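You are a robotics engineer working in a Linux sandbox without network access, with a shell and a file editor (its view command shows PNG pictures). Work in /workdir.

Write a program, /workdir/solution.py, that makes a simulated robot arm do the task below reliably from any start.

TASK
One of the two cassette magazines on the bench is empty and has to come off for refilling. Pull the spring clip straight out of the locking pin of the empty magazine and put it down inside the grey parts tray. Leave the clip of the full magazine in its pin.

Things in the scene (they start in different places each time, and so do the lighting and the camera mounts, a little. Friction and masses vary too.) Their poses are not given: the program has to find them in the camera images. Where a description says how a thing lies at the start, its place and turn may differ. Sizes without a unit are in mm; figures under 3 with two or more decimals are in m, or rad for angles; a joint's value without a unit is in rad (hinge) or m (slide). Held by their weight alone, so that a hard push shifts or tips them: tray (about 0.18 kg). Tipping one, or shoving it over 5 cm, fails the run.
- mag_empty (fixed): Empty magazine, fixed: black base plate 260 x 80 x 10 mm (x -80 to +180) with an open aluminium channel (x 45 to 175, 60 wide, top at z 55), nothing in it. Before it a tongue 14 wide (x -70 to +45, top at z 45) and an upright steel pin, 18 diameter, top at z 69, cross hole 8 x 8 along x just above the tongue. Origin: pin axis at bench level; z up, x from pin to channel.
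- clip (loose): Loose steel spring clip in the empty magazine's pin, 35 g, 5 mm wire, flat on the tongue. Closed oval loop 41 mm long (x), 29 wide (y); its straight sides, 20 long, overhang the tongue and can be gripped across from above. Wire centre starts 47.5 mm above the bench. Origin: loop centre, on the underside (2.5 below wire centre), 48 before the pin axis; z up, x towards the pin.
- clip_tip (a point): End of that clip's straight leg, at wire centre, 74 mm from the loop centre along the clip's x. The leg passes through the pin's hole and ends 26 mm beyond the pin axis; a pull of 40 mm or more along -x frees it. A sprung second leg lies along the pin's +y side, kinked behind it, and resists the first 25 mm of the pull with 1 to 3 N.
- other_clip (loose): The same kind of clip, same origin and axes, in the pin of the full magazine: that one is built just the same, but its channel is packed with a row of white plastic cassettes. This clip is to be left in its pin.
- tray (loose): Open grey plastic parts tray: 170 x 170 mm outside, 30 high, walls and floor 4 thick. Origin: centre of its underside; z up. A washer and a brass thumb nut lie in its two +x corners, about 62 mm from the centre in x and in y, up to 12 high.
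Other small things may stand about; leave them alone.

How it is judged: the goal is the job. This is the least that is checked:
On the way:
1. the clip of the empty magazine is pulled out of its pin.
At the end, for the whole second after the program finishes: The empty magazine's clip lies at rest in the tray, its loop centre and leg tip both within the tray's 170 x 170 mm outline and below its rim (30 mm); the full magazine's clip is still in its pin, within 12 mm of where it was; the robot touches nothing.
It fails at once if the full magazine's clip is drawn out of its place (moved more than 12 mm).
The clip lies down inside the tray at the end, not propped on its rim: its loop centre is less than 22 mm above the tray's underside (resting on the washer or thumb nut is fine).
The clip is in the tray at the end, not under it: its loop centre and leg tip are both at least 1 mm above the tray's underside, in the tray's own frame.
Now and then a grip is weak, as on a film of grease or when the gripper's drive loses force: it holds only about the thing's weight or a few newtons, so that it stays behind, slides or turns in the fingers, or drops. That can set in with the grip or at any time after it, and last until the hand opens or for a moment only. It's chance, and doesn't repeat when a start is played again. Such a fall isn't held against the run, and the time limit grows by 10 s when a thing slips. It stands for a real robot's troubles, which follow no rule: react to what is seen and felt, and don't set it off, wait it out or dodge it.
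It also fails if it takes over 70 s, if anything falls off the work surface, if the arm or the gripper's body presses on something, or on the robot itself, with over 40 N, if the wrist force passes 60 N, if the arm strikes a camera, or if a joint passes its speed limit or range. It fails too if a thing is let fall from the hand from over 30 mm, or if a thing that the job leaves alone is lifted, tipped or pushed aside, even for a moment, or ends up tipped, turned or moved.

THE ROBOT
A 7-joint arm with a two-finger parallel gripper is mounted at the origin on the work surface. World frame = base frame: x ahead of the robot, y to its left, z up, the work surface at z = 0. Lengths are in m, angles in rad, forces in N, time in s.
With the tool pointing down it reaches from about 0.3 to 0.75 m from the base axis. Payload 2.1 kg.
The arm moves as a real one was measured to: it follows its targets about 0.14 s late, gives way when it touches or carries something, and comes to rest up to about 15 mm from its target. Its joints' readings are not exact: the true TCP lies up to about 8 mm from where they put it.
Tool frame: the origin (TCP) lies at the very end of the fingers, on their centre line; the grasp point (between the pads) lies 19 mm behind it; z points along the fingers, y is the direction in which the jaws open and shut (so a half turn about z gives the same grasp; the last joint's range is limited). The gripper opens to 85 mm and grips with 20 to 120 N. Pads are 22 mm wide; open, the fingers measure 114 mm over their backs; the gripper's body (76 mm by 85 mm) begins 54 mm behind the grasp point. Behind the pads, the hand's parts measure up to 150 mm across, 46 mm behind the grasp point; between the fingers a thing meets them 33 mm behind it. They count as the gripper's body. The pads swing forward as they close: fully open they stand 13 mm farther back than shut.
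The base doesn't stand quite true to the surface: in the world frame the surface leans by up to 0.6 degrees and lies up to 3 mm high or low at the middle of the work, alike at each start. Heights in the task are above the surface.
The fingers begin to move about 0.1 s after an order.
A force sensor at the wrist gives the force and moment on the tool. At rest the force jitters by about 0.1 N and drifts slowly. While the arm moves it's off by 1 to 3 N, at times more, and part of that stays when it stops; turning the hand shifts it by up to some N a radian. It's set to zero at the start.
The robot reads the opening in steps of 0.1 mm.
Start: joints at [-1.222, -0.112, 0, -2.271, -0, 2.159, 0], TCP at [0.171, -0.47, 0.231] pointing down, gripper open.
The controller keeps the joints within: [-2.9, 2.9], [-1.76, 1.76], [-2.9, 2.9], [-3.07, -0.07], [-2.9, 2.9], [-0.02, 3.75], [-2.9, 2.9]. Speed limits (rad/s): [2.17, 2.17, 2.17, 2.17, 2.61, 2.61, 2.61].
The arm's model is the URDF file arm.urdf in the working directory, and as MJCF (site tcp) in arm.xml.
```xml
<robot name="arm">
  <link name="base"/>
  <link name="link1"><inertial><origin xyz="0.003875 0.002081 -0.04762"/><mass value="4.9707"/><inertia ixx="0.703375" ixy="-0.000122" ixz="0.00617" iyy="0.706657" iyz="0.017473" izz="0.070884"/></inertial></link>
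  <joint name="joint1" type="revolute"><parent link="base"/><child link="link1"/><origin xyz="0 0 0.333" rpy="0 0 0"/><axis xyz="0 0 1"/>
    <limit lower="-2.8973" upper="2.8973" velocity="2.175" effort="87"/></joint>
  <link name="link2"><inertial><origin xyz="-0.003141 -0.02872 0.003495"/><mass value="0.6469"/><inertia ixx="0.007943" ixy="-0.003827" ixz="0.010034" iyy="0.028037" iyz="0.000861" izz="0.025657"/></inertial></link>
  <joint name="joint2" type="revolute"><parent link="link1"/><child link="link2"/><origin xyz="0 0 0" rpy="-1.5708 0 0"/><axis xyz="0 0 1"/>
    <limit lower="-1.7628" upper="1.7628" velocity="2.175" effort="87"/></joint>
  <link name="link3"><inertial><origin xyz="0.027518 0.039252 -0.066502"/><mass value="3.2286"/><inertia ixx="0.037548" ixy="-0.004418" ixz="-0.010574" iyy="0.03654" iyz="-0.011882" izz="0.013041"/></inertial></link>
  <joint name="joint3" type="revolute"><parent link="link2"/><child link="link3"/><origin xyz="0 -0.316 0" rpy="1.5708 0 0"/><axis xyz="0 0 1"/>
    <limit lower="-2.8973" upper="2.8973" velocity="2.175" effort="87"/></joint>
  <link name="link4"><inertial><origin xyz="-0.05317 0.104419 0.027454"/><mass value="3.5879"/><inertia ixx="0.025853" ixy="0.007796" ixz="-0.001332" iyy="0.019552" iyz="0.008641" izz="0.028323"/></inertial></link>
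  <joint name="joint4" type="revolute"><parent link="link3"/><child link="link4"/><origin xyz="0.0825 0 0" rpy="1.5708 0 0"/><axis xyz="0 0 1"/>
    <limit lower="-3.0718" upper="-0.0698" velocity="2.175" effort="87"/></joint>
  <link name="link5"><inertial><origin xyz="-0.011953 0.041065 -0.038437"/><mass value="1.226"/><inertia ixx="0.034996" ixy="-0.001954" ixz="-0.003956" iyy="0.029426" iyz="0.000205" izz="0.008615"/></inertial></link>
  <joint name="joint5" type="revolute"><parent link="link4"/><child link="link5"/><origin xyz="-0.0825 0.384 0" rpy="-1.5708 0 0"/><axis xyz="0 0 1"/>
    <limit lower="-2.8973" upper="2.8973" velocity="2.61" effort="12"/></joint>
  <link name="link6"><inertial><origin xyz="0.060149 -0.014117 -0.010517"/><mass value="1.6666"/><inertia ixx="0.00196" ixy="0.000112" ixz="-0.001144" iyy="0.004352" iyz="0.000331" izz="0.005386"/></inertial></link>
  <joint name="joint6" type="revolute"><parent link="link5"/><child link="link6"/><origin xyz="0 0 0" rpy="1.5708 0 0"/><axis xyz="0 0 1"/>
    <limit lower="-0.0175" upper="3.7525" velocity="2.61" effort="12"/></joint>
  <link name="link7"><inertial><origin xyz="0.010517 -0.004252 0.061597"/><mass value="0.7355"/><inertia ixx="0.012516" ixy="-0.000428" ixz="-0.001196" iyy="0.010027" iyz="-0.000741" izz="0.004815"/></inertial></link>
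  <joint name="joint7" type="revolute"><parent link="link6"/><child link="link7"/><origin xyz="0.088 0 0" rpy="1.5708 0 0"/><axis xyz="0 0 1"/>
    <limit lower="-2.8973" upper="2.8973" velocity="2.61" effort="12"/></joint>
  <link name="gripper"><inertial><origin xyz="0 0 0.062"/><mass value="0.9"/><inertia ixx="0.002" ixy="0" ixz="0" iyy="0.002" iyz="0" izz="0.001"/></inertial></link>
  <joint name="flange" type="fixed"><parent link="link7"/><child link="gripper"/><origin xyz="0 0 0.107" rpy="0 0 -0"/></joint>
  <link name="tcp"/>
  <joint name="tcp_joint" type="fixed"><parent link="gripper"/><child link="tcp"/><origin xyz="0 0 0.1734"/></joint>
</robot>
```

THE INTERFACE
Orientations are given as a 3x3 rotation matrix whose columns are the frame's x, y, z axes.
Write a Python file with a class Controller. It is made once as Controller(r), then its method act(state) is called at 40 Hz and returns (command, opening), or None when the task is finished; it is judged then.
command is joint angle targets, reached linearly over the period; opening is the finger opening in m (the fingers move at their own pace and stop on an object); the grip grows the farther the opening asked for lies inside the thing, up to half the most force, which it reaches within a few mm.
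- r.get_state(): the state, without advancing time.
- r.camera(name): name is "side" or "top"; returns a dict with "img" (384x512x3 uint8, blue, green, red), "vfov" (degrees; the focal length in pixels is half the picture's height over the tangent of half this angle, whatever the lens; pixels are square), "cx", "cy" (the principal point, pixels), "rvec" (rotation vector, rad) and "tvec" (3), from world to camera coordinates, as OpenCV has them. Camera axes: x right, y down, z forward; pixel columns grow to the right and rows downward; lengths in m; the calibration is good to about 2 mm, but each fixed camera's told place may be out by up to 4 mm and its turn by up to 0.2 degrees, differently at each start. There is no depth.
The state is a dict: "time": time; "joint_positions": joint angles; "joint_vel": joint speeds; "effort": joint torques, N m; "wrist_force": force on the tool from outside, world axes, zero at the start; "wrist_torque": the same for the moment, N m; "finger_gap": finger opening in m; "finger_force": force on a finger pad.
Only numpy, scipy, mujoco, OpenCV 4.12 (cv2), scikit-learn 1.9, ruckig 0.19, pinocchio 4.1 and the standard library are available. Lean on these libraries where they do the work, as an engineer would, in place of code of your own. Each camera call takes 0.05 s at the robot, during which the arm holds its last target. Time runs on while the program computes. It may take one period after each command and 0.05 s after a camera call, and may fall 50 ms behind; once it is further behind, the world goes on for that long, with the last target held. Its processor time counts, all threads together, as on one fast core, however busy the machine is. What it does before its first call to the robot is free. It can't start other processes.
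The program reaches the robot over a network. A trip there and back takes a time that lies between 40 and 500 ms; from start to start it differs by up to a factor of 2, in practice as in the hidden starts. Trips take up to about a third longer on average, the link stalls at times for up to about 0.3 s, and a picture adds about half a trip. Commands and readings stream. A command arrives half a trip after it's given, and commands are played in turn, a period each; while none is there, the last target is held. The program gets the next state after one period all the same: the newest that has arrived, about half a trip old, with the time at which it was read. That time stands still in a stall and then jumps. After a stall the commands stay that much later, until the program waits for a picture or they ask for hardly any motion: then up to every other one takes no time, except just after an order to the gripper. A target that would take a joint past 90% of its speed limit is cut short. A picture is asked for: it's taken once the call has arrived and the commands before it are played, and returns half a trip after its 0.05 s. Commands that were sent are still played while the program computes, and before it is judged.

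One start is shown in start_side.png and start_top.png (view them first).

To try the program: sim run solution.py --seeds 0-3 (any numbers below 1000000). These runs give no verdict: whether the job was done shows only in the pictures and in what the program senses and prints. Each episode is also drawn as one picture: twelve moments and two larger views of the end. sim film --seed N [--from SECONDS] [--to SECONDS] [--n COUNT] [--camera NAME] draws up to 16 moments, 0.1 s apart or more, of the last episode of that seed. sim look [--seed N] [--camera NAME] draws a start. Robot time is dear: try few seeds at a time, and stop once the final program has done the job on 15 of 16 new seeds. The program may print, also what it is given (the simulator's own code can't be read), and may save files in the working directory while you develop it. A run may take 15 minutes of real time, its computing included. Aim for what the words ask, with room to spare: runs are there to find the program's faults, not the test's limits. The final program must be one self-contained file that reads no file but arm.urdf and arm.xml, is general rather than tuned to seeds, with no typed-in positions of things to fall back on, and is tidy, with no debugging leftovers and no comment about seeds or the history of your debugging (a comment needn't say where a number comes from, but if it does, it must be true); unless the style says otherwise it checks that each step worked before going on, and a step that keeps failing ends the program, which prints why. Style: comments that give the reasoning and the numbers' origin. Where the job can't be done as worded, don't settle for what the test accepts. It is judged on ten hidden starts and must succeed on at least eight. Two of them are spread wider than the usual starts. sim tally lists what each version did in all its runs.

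View /workdir/start_side.png

View /workdir/start_top.png

```bash
cd /workdir; ls -la; cat arm.xml; sim --help; nproc
```

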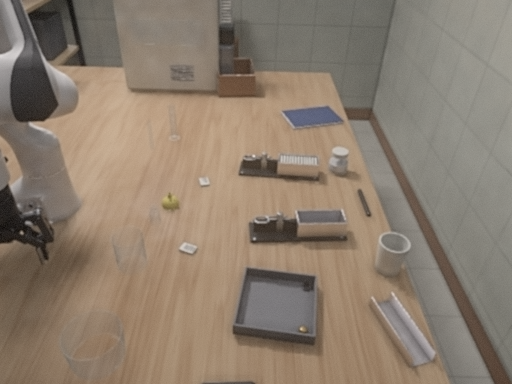

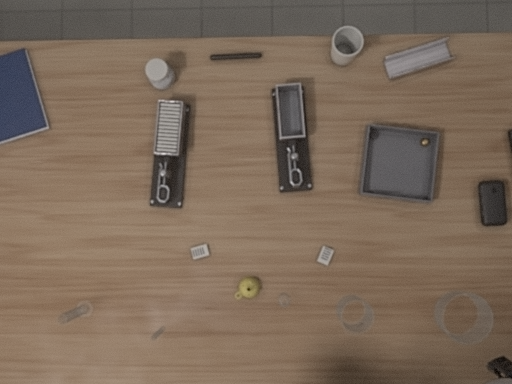

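```text
total 516
drwxr-xr-x  3 agent agent   4096 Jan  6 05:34 .
drwxr-xr-x 23 root  root    4096 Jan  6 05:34 ..
-rw-r--r--  1 agent agent   3563 Jan  1  1970 arm.urdf
-rw-r--r--  1 agent agent   2529 Jan  1  1970 arm.xml
drwxr-xr-x  2 agent agent   4096 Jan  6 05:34 pics
-rw-r--r--  1 agent agent 250535 Jan  1  1970 start_side.png
-rw-r--r--  1 agent agent 253575 Jan  1  1970 start_top.png
<mujoco model="arm">
  <compiler angle="radian" eulerseq="XYZ"/>
  <worldbody>
    <body name="link1" pos="0 0 0.333" euler="0 0 0">
      <joint name="joint1" axis="0 0 1" range="-2.8973 2.8973" armature="0.22"/>
      <inertial pos="0.003875 0.002081 -0.04762" mass="4.9707" fullinertia="0.703375 0.706657 0.070884 -0.000122 0.00617 0.017473"/>
      <body name="link2" pos="0 0 0" euler="-1.5708 0 0">
        <joint name="joint2" axis="0 0 1" range="-1.7628 1.7628" armature="0.194"/>
        <inertial pos="-0.003141 -0.02872 0.003495" mass="0.6469" fullinertia="0.007943 0.028037 0.025657 -0.003827 0.010034 0.000861"/>
        <body name="link3" pos="0 -0.316 0" euler="1.5708 0 0">
          <joint name="joint3" axis="0 0 1" range="-2.8973 2.8973" armature="0.172"/>
          <inertial pos="0.027518 0.039252 -0.066502" mass="3.2286" fullinertia="0.037548 0.03654 0.013041 -0.004418 -0.010574 -0.011882"/>
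          <body name="link4" pos="0.0825 0 0" euler="1.5708 0 0">
            <joint name="joint4" axis="0 0 1" range="-3.0718 -0.0698" armature="0.162"/>
            <inertial pos="-0.05317 0.104419 0.027454" mass="3.5879" fullinertia="0.025853 0.019552 0.028323 0.007796 -0.001332 0.008641"/>
            <body name="link5" pos="-0.0825 0.384 0" euler="-1.5708 0 0">
              <joint name="joint5" axis="0 0 1" range="-2.8973 2.8973" armature="0.018"/>
              <inertial pos="-0.011953 0.041065 -0.038437" mass="1.226" fullinertia="0.034996 0.029426 0.008615 -0.001954 -0.003956 0.000205"/>
              <body name="link6" pos="0 0 0" euler="1.5708 0 0">
                <joint name="joint6" axis="0 0 1" range="-0.0175 3.7525" armature="0.047"/>
                <inertial pos="0.060149 -0.014117 -0.010517" mass="1.6666" fullinertia="0.00196 0.004352 0.005386 0.000112 -0.001144 0.000331"/>
                <body name="link7" pos="0.088 0 0" euler="1.5708 0 0">
                  <joint name="joint7" axis="0 0 1" range="-2.8973 2.8973" armature="0.038"/>
                  <inertial pos="0.010517 -0.004252 0.061597" mass="0.7355" fullinertia="0.012516 0.010027 0.004815 -0.000428 -0.001196 -0.000741"/>
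                  <body name="gripper" pos="0 0 0.107" euler="0 0 -0">
                    <inertial pos="0 0 0.062" mass="0.9" diaginertia="0.002 0.002 0.001"/>
                    <site name="tcp" pos="0 0 0.1734"/>
                  </body>
                </body>
              </body>
            </body>
          </body>
        </body>
      </body>
    </body>
  </worldbody>
</mujoco>usage: sim [-h] {run,look,film,tally} ...

positional arguments:
  {run,look,film,tally}

options:
  -h, --help            show this help message and exit
4
```

```bash
cd /workdir; sim run --help; sim look --help; sim film --help; sim tally --help; ls pics; python -c "
import cv2
for n,(x0,y0,x1,y1) in dict(top=(130,60,450,220),side=(220,140,380,350)).items():
    im=cv2.imread(f'start_{n}.png')[y0:y1,x0:x1]
    cv2.imwrite(f'/tmp/z_{n}.png',cv2.resize(im,None,fx=5,fy=5,interpolation=cv2.INTER_CUBIC))
"
```

View /tmp/z_top.png

View /tmp/z_side.png

```text
usage: sim run [-h] [--seeds SEEDS] [--film] program

positional arguments:
  program

options:
  -h, --help     show this help message and exit
  --seeds SEEDS
  --film
usage: sim look [-h] [--seed SEED] [--camera CAMERA]

options:
  -h, --help       show this help message and exit
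  --seed SEED
  --camera CAMERA
usage: sim film [-h] [--seed SEED] [--from START] [--to STOP] [--n N]
                [--camera CAMERA]

options:
  -h, --help       show this help message and exit
  --seed SEED
  --from START
  --to STOP
  --n N
  --camera CAMERA
usage: sim tally [-h] [program]

positional arguments:
  program

options:
  -h, --help  show this help message and exit
```

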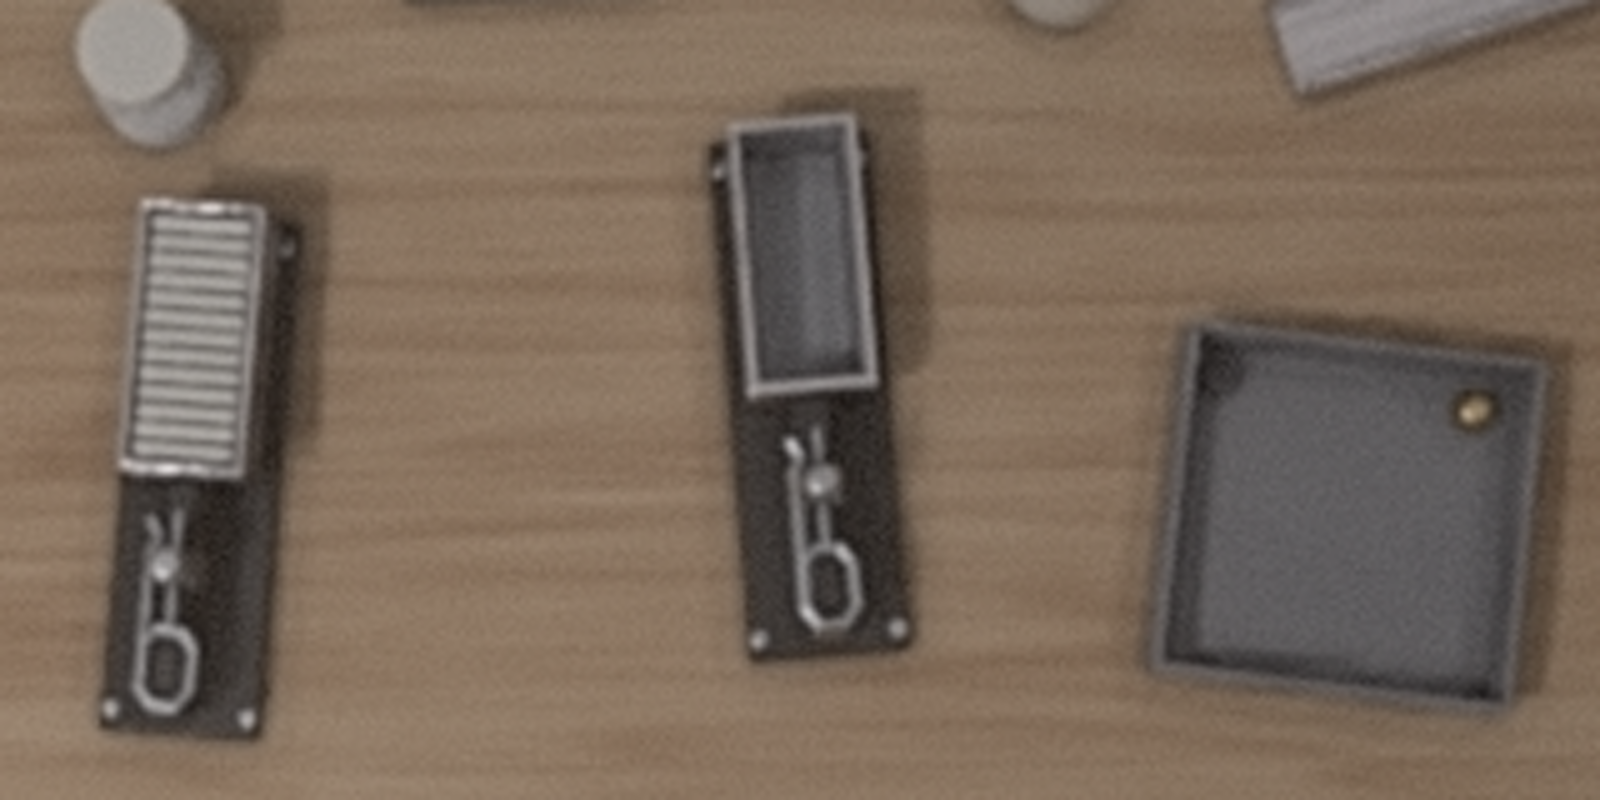

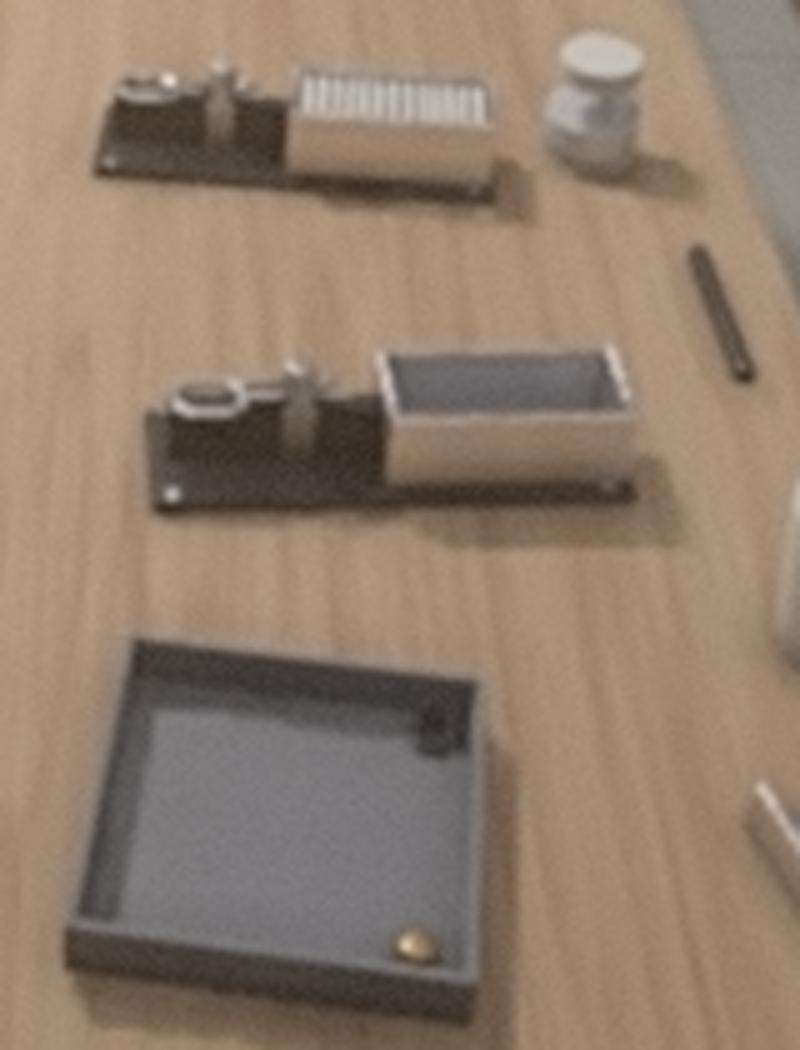

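```bash
cd /workdir; mkdir -p dev data; cat > dev/grab.py <<'E'
import pickle, numpy as np, os, time
class Controller:
    def __init__(s,r):
        s.r=r
    def act(s,st):
        d={}
        t=[s.r.get_state()['time']]
        for n in ('top','side'):
            d[n]=s.r.camera(n); t.append(s.r.get_state()['time'])
            print(n,{k:v for k,v in d[n].items() if k!='img'})
        print(st,t)
        i=len([f for f in os.listdir('/workdir/data') if f.startswith('g')])
        pickle.dump(d,open(f'/workdir/data/g{i:02d}_{os.getpid()}.pkl','wb'))
        return None
E
time sim run dev/grab.py --seeds 0-3; ls data pics; time sim look --seed 5; ls pics
```

```text
seed 0: ran (2.18 s)
  peaks (forces smoothed over 0.04 s; joint_speed as a share of its limit): {'wrist_N': 0.06, 'joint_speed': 0.0}
  printed:
    top {'vfov': 42.8347206327678, 'cx': 257.2553452099211, 'cy': 192.78633014414274, 'rvec': array([ 2.19869936, -2.17144268,  0.07225442]), 'tvec': array([-0.02904353,  0.53891319,  1.17750931])}
    side {'vfov': 48.86482891097455, 'cx': 247.1201407003683, 'cy': 202.15104974615306, 'rvec': array([ 2.20301703, -0.00837789, -0.00271016]), 'tvec': array([-0.53846047,  0.03720275,  1.20931002])}
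    {'time': 0.0, 'joint_positions': array([-1.22202234e+00, -1.12164074e-01,  7.19244340e-05, -2.27092619e+00,
            2.79495611e-08,  2.15904523e+00,  4.24098650e-05]), 'joint_vel': array([-0.00363695, -0.00227357, -0.00263516, -0.00021861,  0.00154325,
            0.00524226,  0.00083845]), 'effort': array([-1.55772713e-01, -2.60249505e+01, -2.67179881e-01,  2.23847745e+01,
            5.75199075e-01,  2.43964779e+00, -2.23439565e-02]), 'wrist_force': array([0., 0., 0.]), 'wrist_torque': array([-0.00401283, -0.00259565, -0.00603593]), 'finger_force': 0.0, 'finger_gap': 0.085386} [0.0, 0.3167, 0.7583]
seed 1: ran (1.84 s)
  peaks (forces smoothed over 0.04 s; joint_speed as a share of its limit): {'wrist_N': 0.06, 'joint_speed': 0.0}
  printed:
    top {'vfov': 42.8347206327678, 'cx': 257.2553452099211, 'cy': 192.78633014414274, 'rvec': array([ 2.21328953, -2.1803688 ,  0.104764  ]), 'tvec': array([-0.04227987,  0.54219532,  1.15908495])}
    side {'vfov': 48.86482891097455, 'cx': 247.1201407003683, 'cy': 202.15104974615306, 'rvec': array([ 2.18704638,  0.03628964, -0.01894297]), 'tvec': array([-0.52153964,  0.03728202,  1.2232745 ])}
    {'time': 0.0, 'joint_positions': array([-1.22199516e+00, -1.12139170e-01,  3.40271941e-05, -2.27095324e+00,
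            7.70440882e-06,  2.15911711e+00, -1.13024977e-05]), 'joint_vel': array([-0.00311261, -0.00094192,  0.00420595,  0.0028834 ,  0.00199335,
            0.0025205 ,  0.00186574]), 'effort': array([-1.55085095e-01, -2.60198340e+01, -2.64720177e-01,  2.23908652e+01,
            5.79756818e-01,  2.44161290e+00, -2.24240676e-02]), 'wrist_force': array([0., 0., 0.]), 'wrist_torque': array([ 0.00595632, -0.01362778,  0.00403192]), 'finger_force': 0.0, 'finger_gap': 0.085386} [0.0, 0.2, 0.4667]
seed 2: ran (2.2 s)
  peaks (forces smoothed over 0.04 s; joint_speed as a share of its limit): {'wrist_N': 0.06, 'joint_speed': 0.0}
  printed:
    top {'vfov': 42.8347206327678, 'cx': 257.2553452099211, 'cy': 192.78633014414274, 'rvec': array([ 2.17593676, -2.17191377,  0.03389575]), 'tvec': array([0.00280158, 0.52928112, 1.16365828])}
    side {'vfov': 48.86482891097455, 'cx': 247.1201407003683, 'cy': 202.15104974615306, 'rvec': array([2.18374185, 0.03795027, 0.01757599]), 'tvec': array([-0.53821165,  0.04512277,  1.20583086])}
    {'time': 0.0, 'joint_positions': array([-1.22195859e+00, -1.12138240e-01,  5.15047260e-05, -2.27092872e+00,
           -2.18607835e-05,  2.15913891e+00,  6.80767326e-06]), 'joint_vel': array([ 0.002184  ,  0.00048874,  0.00248333, -0.00283271,  0.0015507 ,
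            0.0006909 ,  0.00075734]), 'effort': array([ -0.15586502, -26.02453037,  -0.27236724,  22.38471871,
             0.5766008 ,   2.43999504,  -0.0278783 ]), 'wrist_force': array([0., 0., 0.]), 'wrist_torque': array([ 0.00150008,  0.007826  , -0.00426234]), 'finger_force': 0.0, 'finger_gap': 0.085386} [0.0, 0.3167, 0.7667]
seed 3: ran (2.14 s)
  peaks (forces smoothed over 0.04 s; joint_speed as a share of its limit): {'wrist_N': 0.06, 'joint_speed': 0.0}
  printed:
    top {'vfov': 42.8347206327678, 'cx': 257.2553452099211, 'cy': 192.78633014414274, 'rvec': array([ 2.21919095, -2.18658836,  0.02204994]), 'tvec': array([-0.03460602,  0.5181905 ,  1.21370387])}
    side {'vfov': 48.86482891097455, 'cx': 247.1201407003683, 'cy': 202.15104974615306, 'rvec': array([ 2.19488479,  0.05220177, -0.00425887]), 'tvec': array([-0.52907697,  0.0217236 ,  1.21005713])}
    {'time': 0.0, 'joint_positions': array([-1.22198494e+00, -1.12143130e-01,  2.43630080e-05, -2.27093181e+00,
            4.42783882e-05,  2.15910279e+00,  1.53765629e-05]), 'joint_vel': array([ 0.0003123 ,  0.00119642, -0.00037315, -0.00199784, -0.00018651,
           -0.002383  ,  0.00028973]), 'effort': array([-1.50670403e-01, -2.60223454e+01, -2.69695955e-01,  2.23800460e+01,
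            5.76467784e-01,  2.44296481e+00, -2.13562252e-02]), 'wrist_force': array([0., 0., 0.]), 'wrist_torque': array([-0.00396419, -0.00551094, -0.00842718]), 'finger_force': 0.0, 'finger_gap': 0.085386} [0.0, 0.2917, 0.7167]
4 run
data:
g00_959.pkl
g01_965.pkl
g02_964.pkl
g03_958.pkl

pics:
picture: /workdir/pics/look_1.png
look_1.png

real	0m7.386s
user	0m0.027s
sys	0m0.007s

real	0m3.319s
user	0m0.034s
sys	0m0.004s
```

```bash
cd /workdir; sed -i "s/^            print(n.*//; s/print(st,t)/print(t)/" dev/grab.py; sim run dev/grab.py --seeds 4-15 | grep -v peaks; python -c "
import cv2,pickle,glob,numpy as np
D=[pickle.load(open(f,'rb')) for f in sorted(glob.glob('data/g*.pkl'))]
for n in ('top','side'):
    cv2.imwrite(f'/tmp/m_{n}.png',np.vstack([np.hstack([d[n]['img'] for d in D[i:i+4]]) for i in range(0,16,4)]))
"
```

View /tmp/m_top.png

View /tmp/m_side.png

```text
seed 4: ran (1.97 s)
  printed:
    [0.0, 0.2417, 0.575]
seed 5: ran (2.2 s)
  printed:
    [0.0, 0.3167, 0.7667]
seed 6: ran (2.07 s)
  printed:
    [0.0, 0.275, 0.6583]
seed 7: ran (1.9 s)
  printed:
    [0.0, 0.2167, 0.5167]
seed 8: ran (2.08 s)
  printed:
    [0.0, 0.2833, 0.675]
seed 9: ran (1.85 s)
  printed:
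    [0.0, 0.2, 0.475]
seed 10: ran (1.87 s)
  printed:
    [0.0, 0.2167, 0.5]
seed 11: ran (2.17 s)
  printed:
    [0.0, 0.3083, 0.7417]
seed 12: ran (2.23 s)
  printed:
    [0.0, 0.325, 0.7917]
seed 13: ran (2.13 s)
  printed:
    [0.0, 0.2917, 0.7083]
seed 14: ran (1.98 s)
  printed:
    [0.0, 0.25, 0.5917]
seed 15: ran (1.91 s)
  printed:
    [0.0, 0.225, 0.525]
12 run
```

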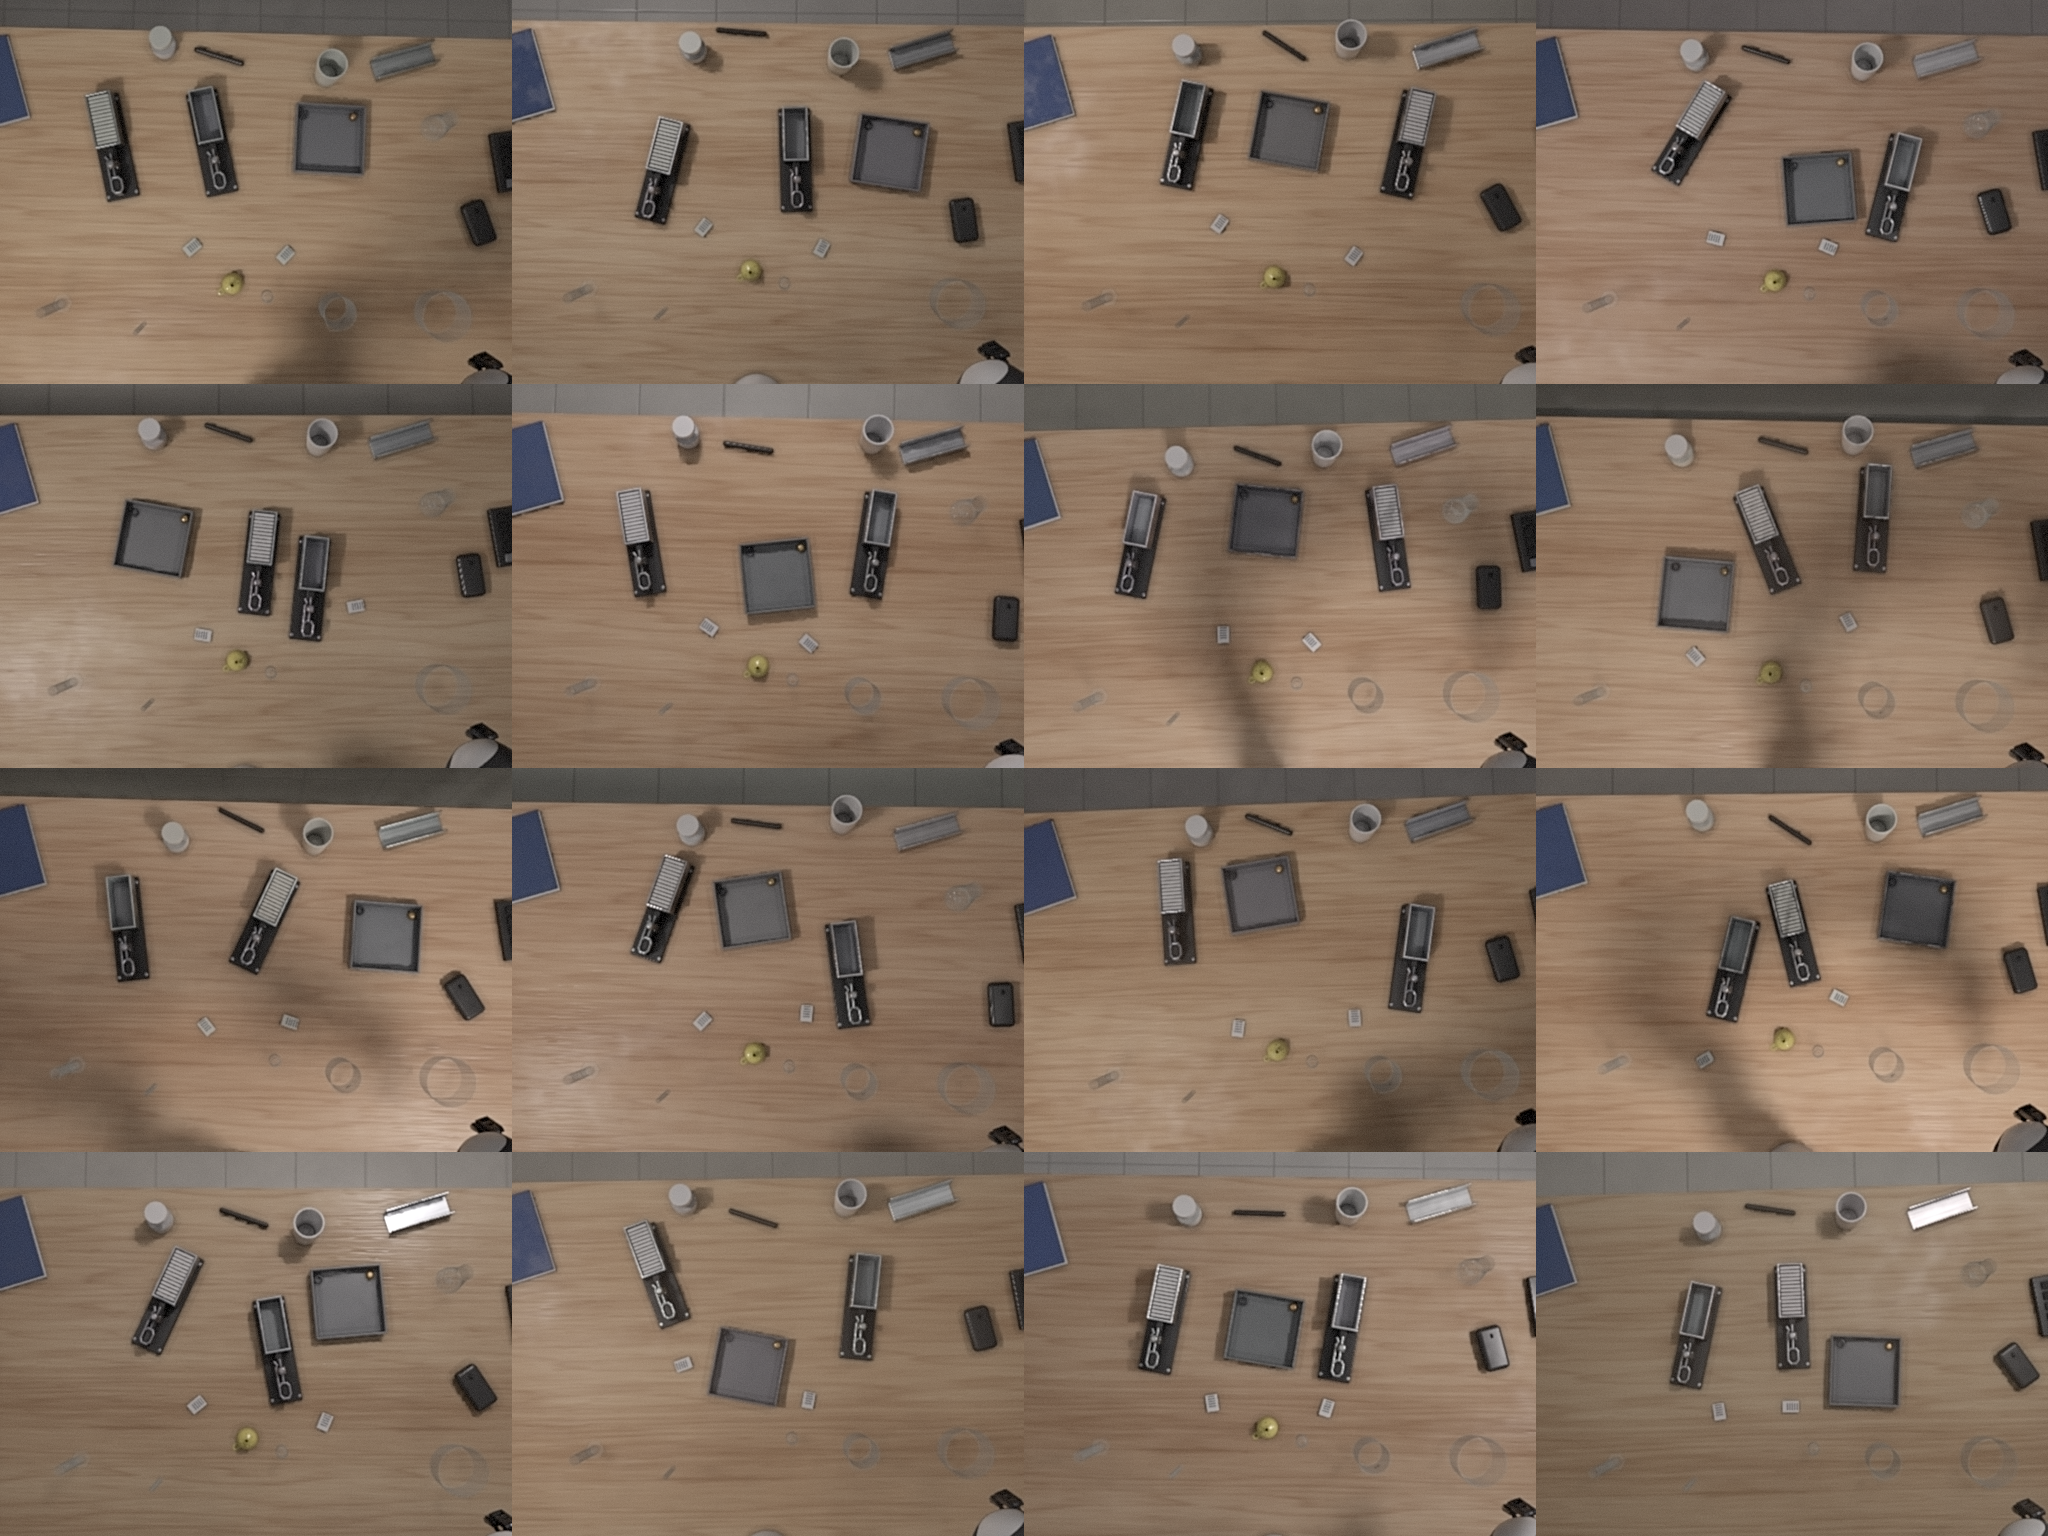

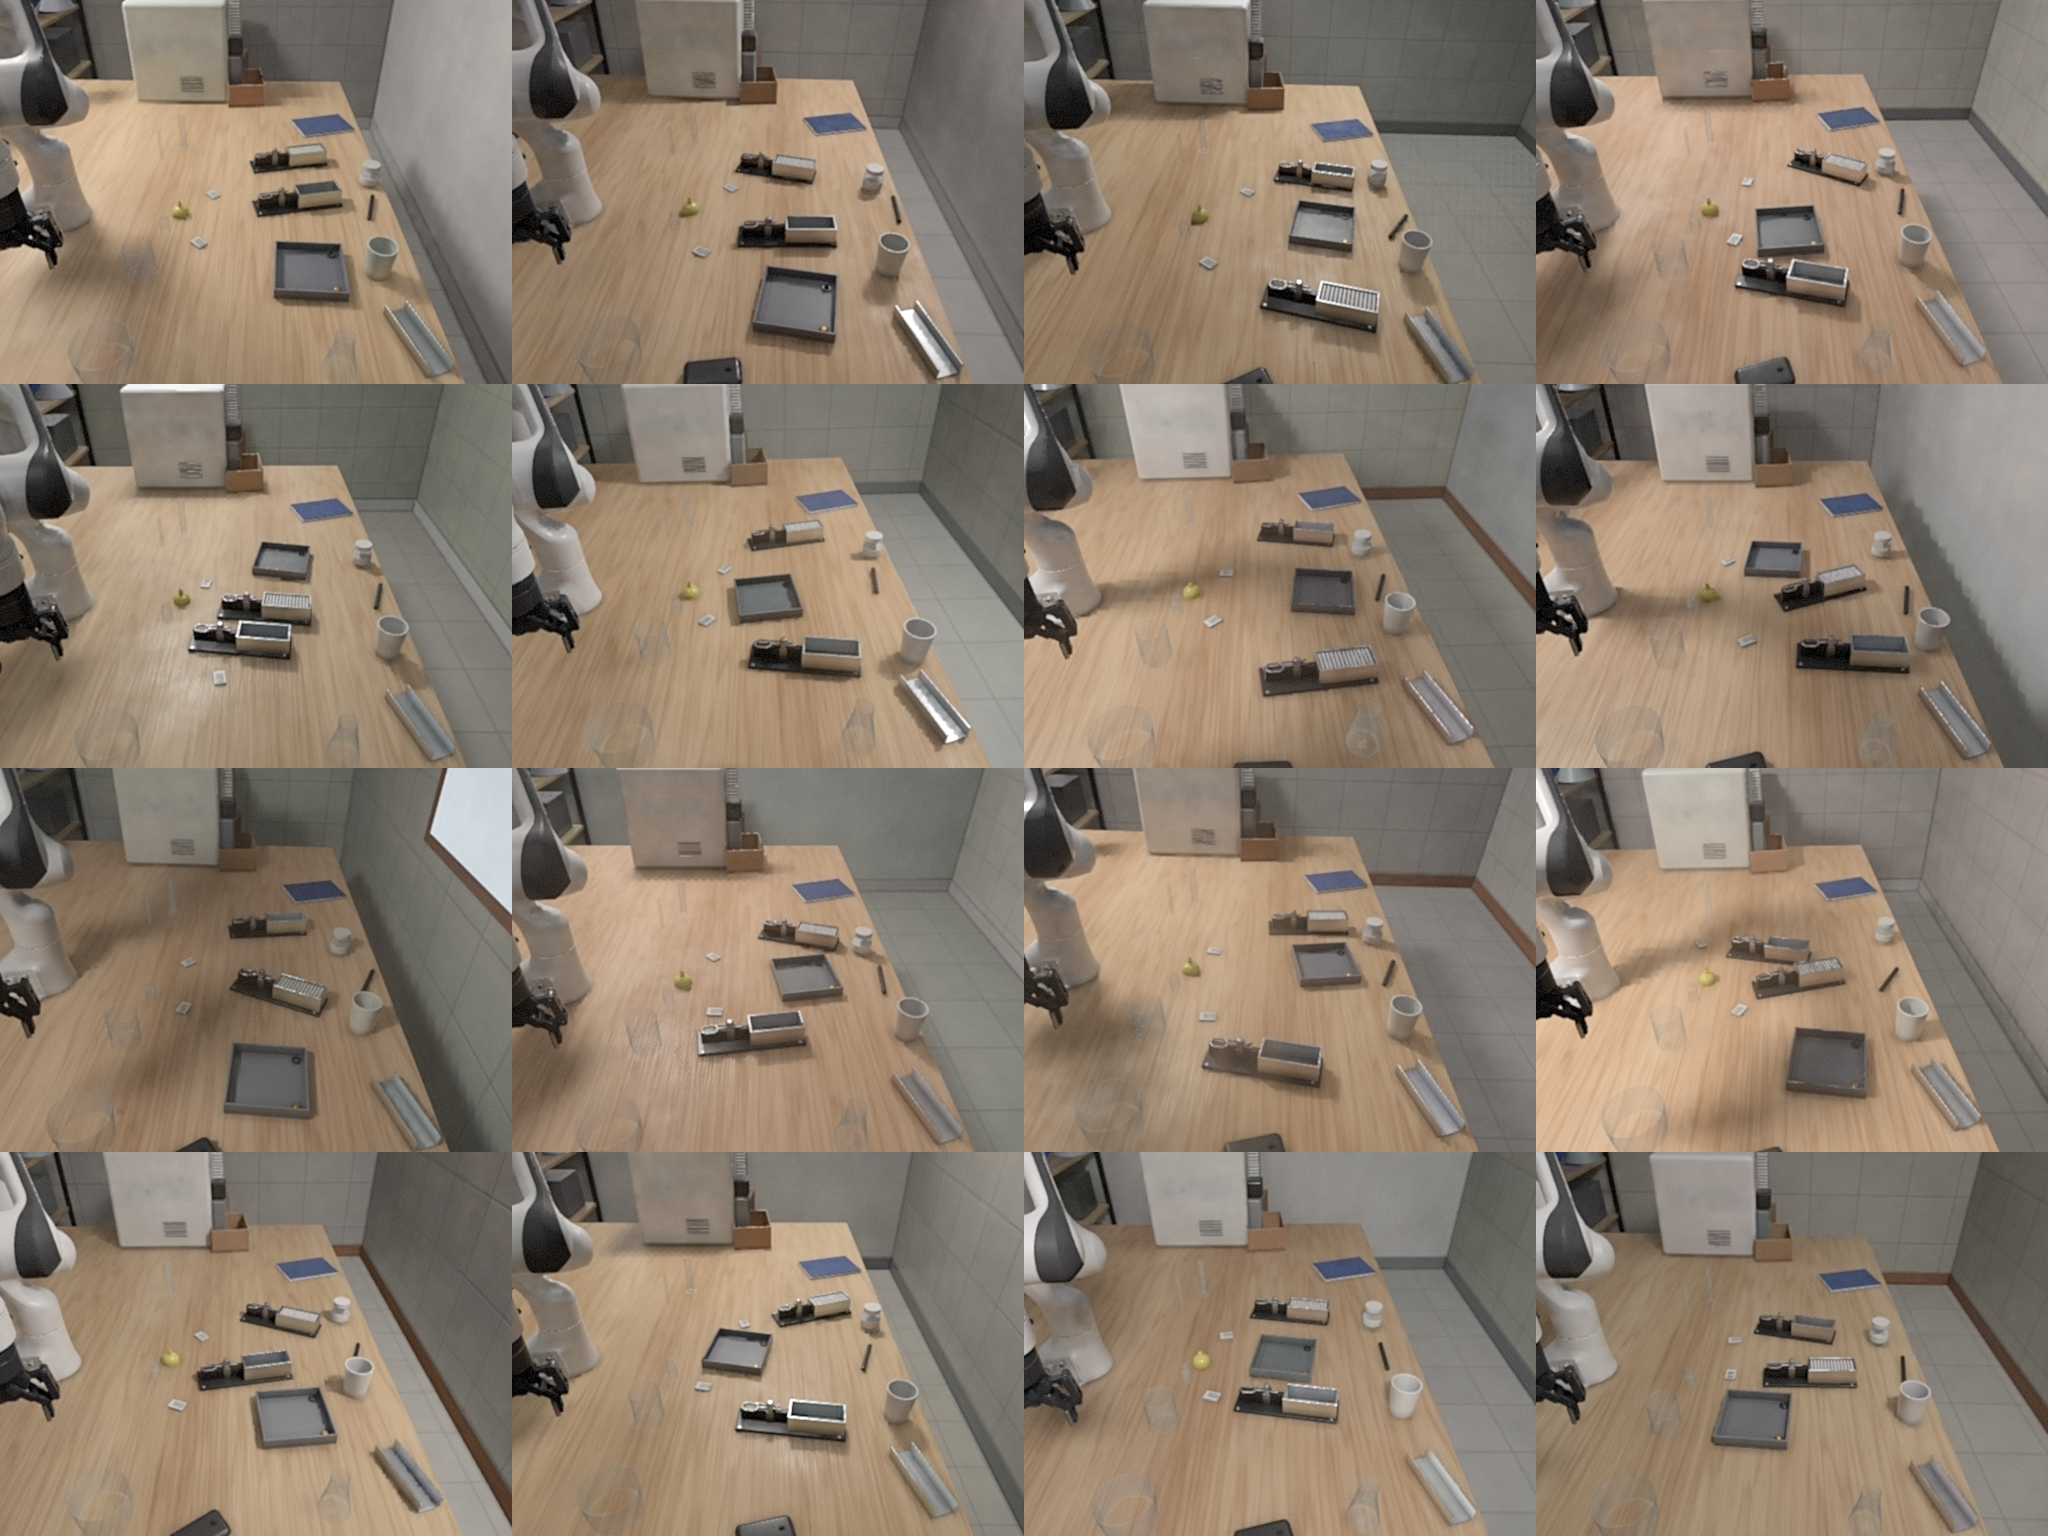

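```bash
cd /workdir; cat > dev/p0.py <<'E'
import cv2,pickle,glob,numpy as np,time
from scipy.optimize import minimize
D=[pickle.load(open(f,'rb')) for f in sorted(glob.glob('data/g*.pkl'))]
class View:
    def __init__(s,c):
        s.img=c['img'].astype(np.float32); f=192/np.tan(np.radians(c['vfov'])/2)
        s.K=np.array([[f,0,c['cx']],[0,f,c['cy']],[0,0,1]]); s.R=cv2.Rodrigues(np.array(c['rvec']))[0]; s.t=np.array(c['tvec'])
        s.eye=-s.R.T@s.t
    def proj(s,P):
        p=(P@s.R.T+s.t)@s.K.T; return p[...,:2]/p[...,2:]
    def sample(s,im,P,interp=cv2.INTER_LINEAR):
        uv=s.proj(P).astype(np.float32)
        if uv.ndim==2: return cv2.remap(im,uv[None],None,interp,borderMode=cv2.BORDER_REPLICATE)[0]
        return cv2.remap(im,uv,None,interp,borderMode=cv2.BORDER_REPLICATE)
def place(P,p):
    c,s=np.cos(p[2]),np.sin(p[2]); return P@np.array([[c,s,0],[-s,c,0],[0,0,1]])+[p[0],p[1],0]
def line(pts,z,step=2.):
    out=[]
    for a,b in zip(pts[:-1],pts[1:]):
        n=max(1,int(np.hypot(*np.subtract(b,a))/step)); out.append(np.linspace(a,b,n,endpoint=False))
    o=np.vstack(out); return np.c_[o,np.full(len(o),z)]/1000
def rect(x0,x1,y): return [(x0,-y),(x1,-y),(x1,y),(x0,y),(x0,-y)]
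def oval(d): 
    a=18+d;b=12+d;k=10+d*.41;m=4+d*.41
    return [(x-48,y) for x,y in [(-k,-b),(k,-b),(a,-m),(a,m),(k,b),(-k,b),(-a,m),(-a,-m),(-k,-b)]]
parts=[(line(rect(47,173,28),55),1),(line(oval(0),49),1),(line(oval(6),49),-1),(line(oval(-6),49),-1),
 (line([(35,-33),(-73,-33),(-73,33),(35,33)],10),-1),(line([(35,-47),(-87,-47),(-87,47),(35,47)],5),1),(line([(40,-28),(40,28)],55),-1)]
P=np.vstack([p for p,_ in parts]);W=np.concatenate([np.full(len(p),w,float) for p,w in parts]);W-=W.mean()
res=[]
for d in D:
    v=View(d['top']); g=np.log(v.img.mean(2)+10)
    xs=np.arange(.2,.9,.003);ys=np.arange(-.55,.55,.003)
    X,Y=np.meshgrid(xs,ys); o=v.sample(cv2.GaussianBlur(g,(0,0),1),np.dstack([X,Y,X*0+.04]))
    best=np.full(o.shape,-1e9);ba=best*0
    t=time.time()
    for a in np.radians(np.arange(-180,180,4)):
        q=np.round(place(P,(0,0,a))[:,:2]/.003).astype(int)+60
        k=np.zeros((121,121),np.float32);np.add.at(k,(q[:,1],q[:,0]),W)
        r=cv2.filter2D(o,-1,k)/len(W); ba[r>best]=a;best=np.maximum(best,r)
    out=[]
    for i in range(4):
        j=np.unravel_index(best.argmax(),best.shape);p=np.array([X[j],Y[j],ba[j]]);sc=best[j]
        best[np.hypot(X-p[0],Y-p[1])<.07]=-9
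        f=lambda u:-np.corrcoef(v.sample(g,place(P,p+u*[.004,.004,.04])),W)[0,1]
        m=minimize(f,np.zeros(3),method='Nelder-Mead',options=dict(initial_simplex=np.vstack([np.zeros(3),np.eye(3)]),xatol=.02,fatol=1e-4))
        out.append((p+m.x*[.004,.004,.04],sc,-m.fun))
    print(v.eye.round(3),round(time.time()-t,2),[(o[0].round(3).tolist(),round(o[1],2),round(o[2],2)) for o in out[:2]],[(round(o[1],2),round(o[2],2)) for o in out[2:]])
    res.append([o[0] for o in out[:2]])
pickle.dump(res,open('/tmp/res.pkl','wb'))
X,Y=np.meshgrid(np.arange(-.1,.2,.0002),np.arange(.06,-.06,-.0002))
ims=[]
for z in (.0485,.010):
  acc=0
  for d,r in zip(D,res):
    v=View(d['top'])
    for p in r: acc=acc+v.sample(v.img,place(np.dstack([X,Y,X*0+z]),p),cv2.INTER_CUBIC)/32
  acc=np.clip(acc*1.4,0,255).astype(np.uint8)
  for x in range(0,1500,50):
    for y in range(0,600,50): cv2.circle(acc,(x,y),1,(0,0,255) if x!=500 and y!=300 else (0,255,0),-1)
  ims.append(acc)
cv2.imwrite('/tmp/avg.png',np.vstack(ims))
print(View(D[0]['side']).eye)
E
python dev/p0.py | sed 's/np.float64//g'
```

View /tmp/avg.png

```text
[ 0.459 -0.006  1.195] 0.42 [([0.565, 0.294, -2.851], (0.41), (0.67)), ([0.586, 0.063, -2.941], (0.37), (0.71))] [((0.28), (0.59)), ((0.26), (0.64))]
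[ 0.484 -0.037  1.228] 0.37 [([0.491, 0.257, 2.935], (0.41), (0.71)), ([0.517, -0.092, -3.122], (0.39), (0.76))] [((0.29), (0.52)), ((0.25), (0.57))]
[ 0.455 -0.034  1.194] 0.42 [([0.6, -0.29, -0.238], (0.38), (0.9)), ([0.587, 0.253, 2.989], (0.38), (0.66))] [((0.31), (0.58)), ((0.26), (0.44))]
[ 0.457 -0.026  1.212] 0.38 [([0.612, 0.273, 2.7], (0.39), (0.71)), ([0.691, 0.231, -0.518], (0.28), (0.51))] [((0.27), (0.72)), ((0.23), (0.44))]
[ 0.462 -0.026  1.227] 0.4 [([0.484, -0.03, 3.07], (0.37), (0.77)), ([0.42, -0.153, 3.018], (0.34), (0.77))] [((0.25), (0.55)), ((0.23), (0.56))]
[ 0.444 -0.026  1.203] 0.4 [([0.538, 0.298, -2.971], (0.39), (0.67)), ([0.548, -0.248, 3.051], (0.36), (0.68))] [((0.3), (0.6)), ((0.23), (0.62))]
[ 0.475 -0.035  1.22 ] 0.4 [([0.562, 0.333, 2.965], (0.35), (0.81)), ([0.561, -0.311, -2.995], (0.32), (0.79))] [((0.28), (0.4)), ((0.23), (0.65))]
[ 0.454 -0.022  1.192] 0.38 [([0.621, -0.222, -3.166], (0.27), (0.72)), ([0.596, 0.019, 0.503], (0.26), (0.86))] [((0.21), (0.59)), ((0.19), (0.67))]
[ 0.458 -0.011  1.228] 0.37 [([0.592, -0.014, -0.401], (0.39), (0.91)), ([0.529, 0.291, -2.963], (0.38), (0.77))] [((0.27), (0.68)), ((0.24), (0.63))]
[ 0.471 -0.032  1.211] 0.4 [([0.597, 0.284, 2.887], (0.39), (0.69)), ([0.474, -0.207, 0.134], (0.29), (0.88))] [((0.27), (0.52)), ((0.24), (0.41))]
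[ 0.454 -0.032  1.216] 0.39 [([0.587, 0.257, -3.039], (0.31), (0.73)), ([0.454, -0.295, 2.898], (0.29), (0.77))] [((0.24), (0.42)), ((0.21), (0.43))]
[ 0.47  -0.025  1.229] 0.41 [([0.502, -0.02, -2.943], (0.36), (0.78)), ([0.417, 0.164, 2.959], (0.29), (0.75))] [((0.27), (0.64)), ((0.24), (0.68))]
[ 0.487 -0.013  1.203] 0.4 [([0.584, 0.258, 2.688], (0.35), (0.71)), ([0.456, -0.063, -3.013], (0.33), (0.76))] [((0.25), (0.57)), ((0.24), (0.61))]
[ 0.482 -0.016  1.223] 0.39 [([0.535, -0.229, 3.082], (0.26), (0.77)), ([0.635, 0.24, -2.801], (0.24), (0.59))] [((0.21), (0.41)), ((0.17), (0.53))]
[ 0.467 -0.013  1.201] 0.37 [([0.534, 0.286, -0.192], (0.31), (0.86)), ([0.521, -0.15, -0.178], (0.3), (0.85))] [((0.21), (0.49)), ((0.19), (0.66))]
[ 0.486 -0.038  1.221] 0.38 [([0.573, -0.021, 0.028], (0.28), (0.89)), ([0.499, 0.236, 2.964], (0.24), (0.77))] [((0.19), (0.45)), ((0.16), (0.62))]
[ 0.55381202 -0.95865004  0.73761534]
```

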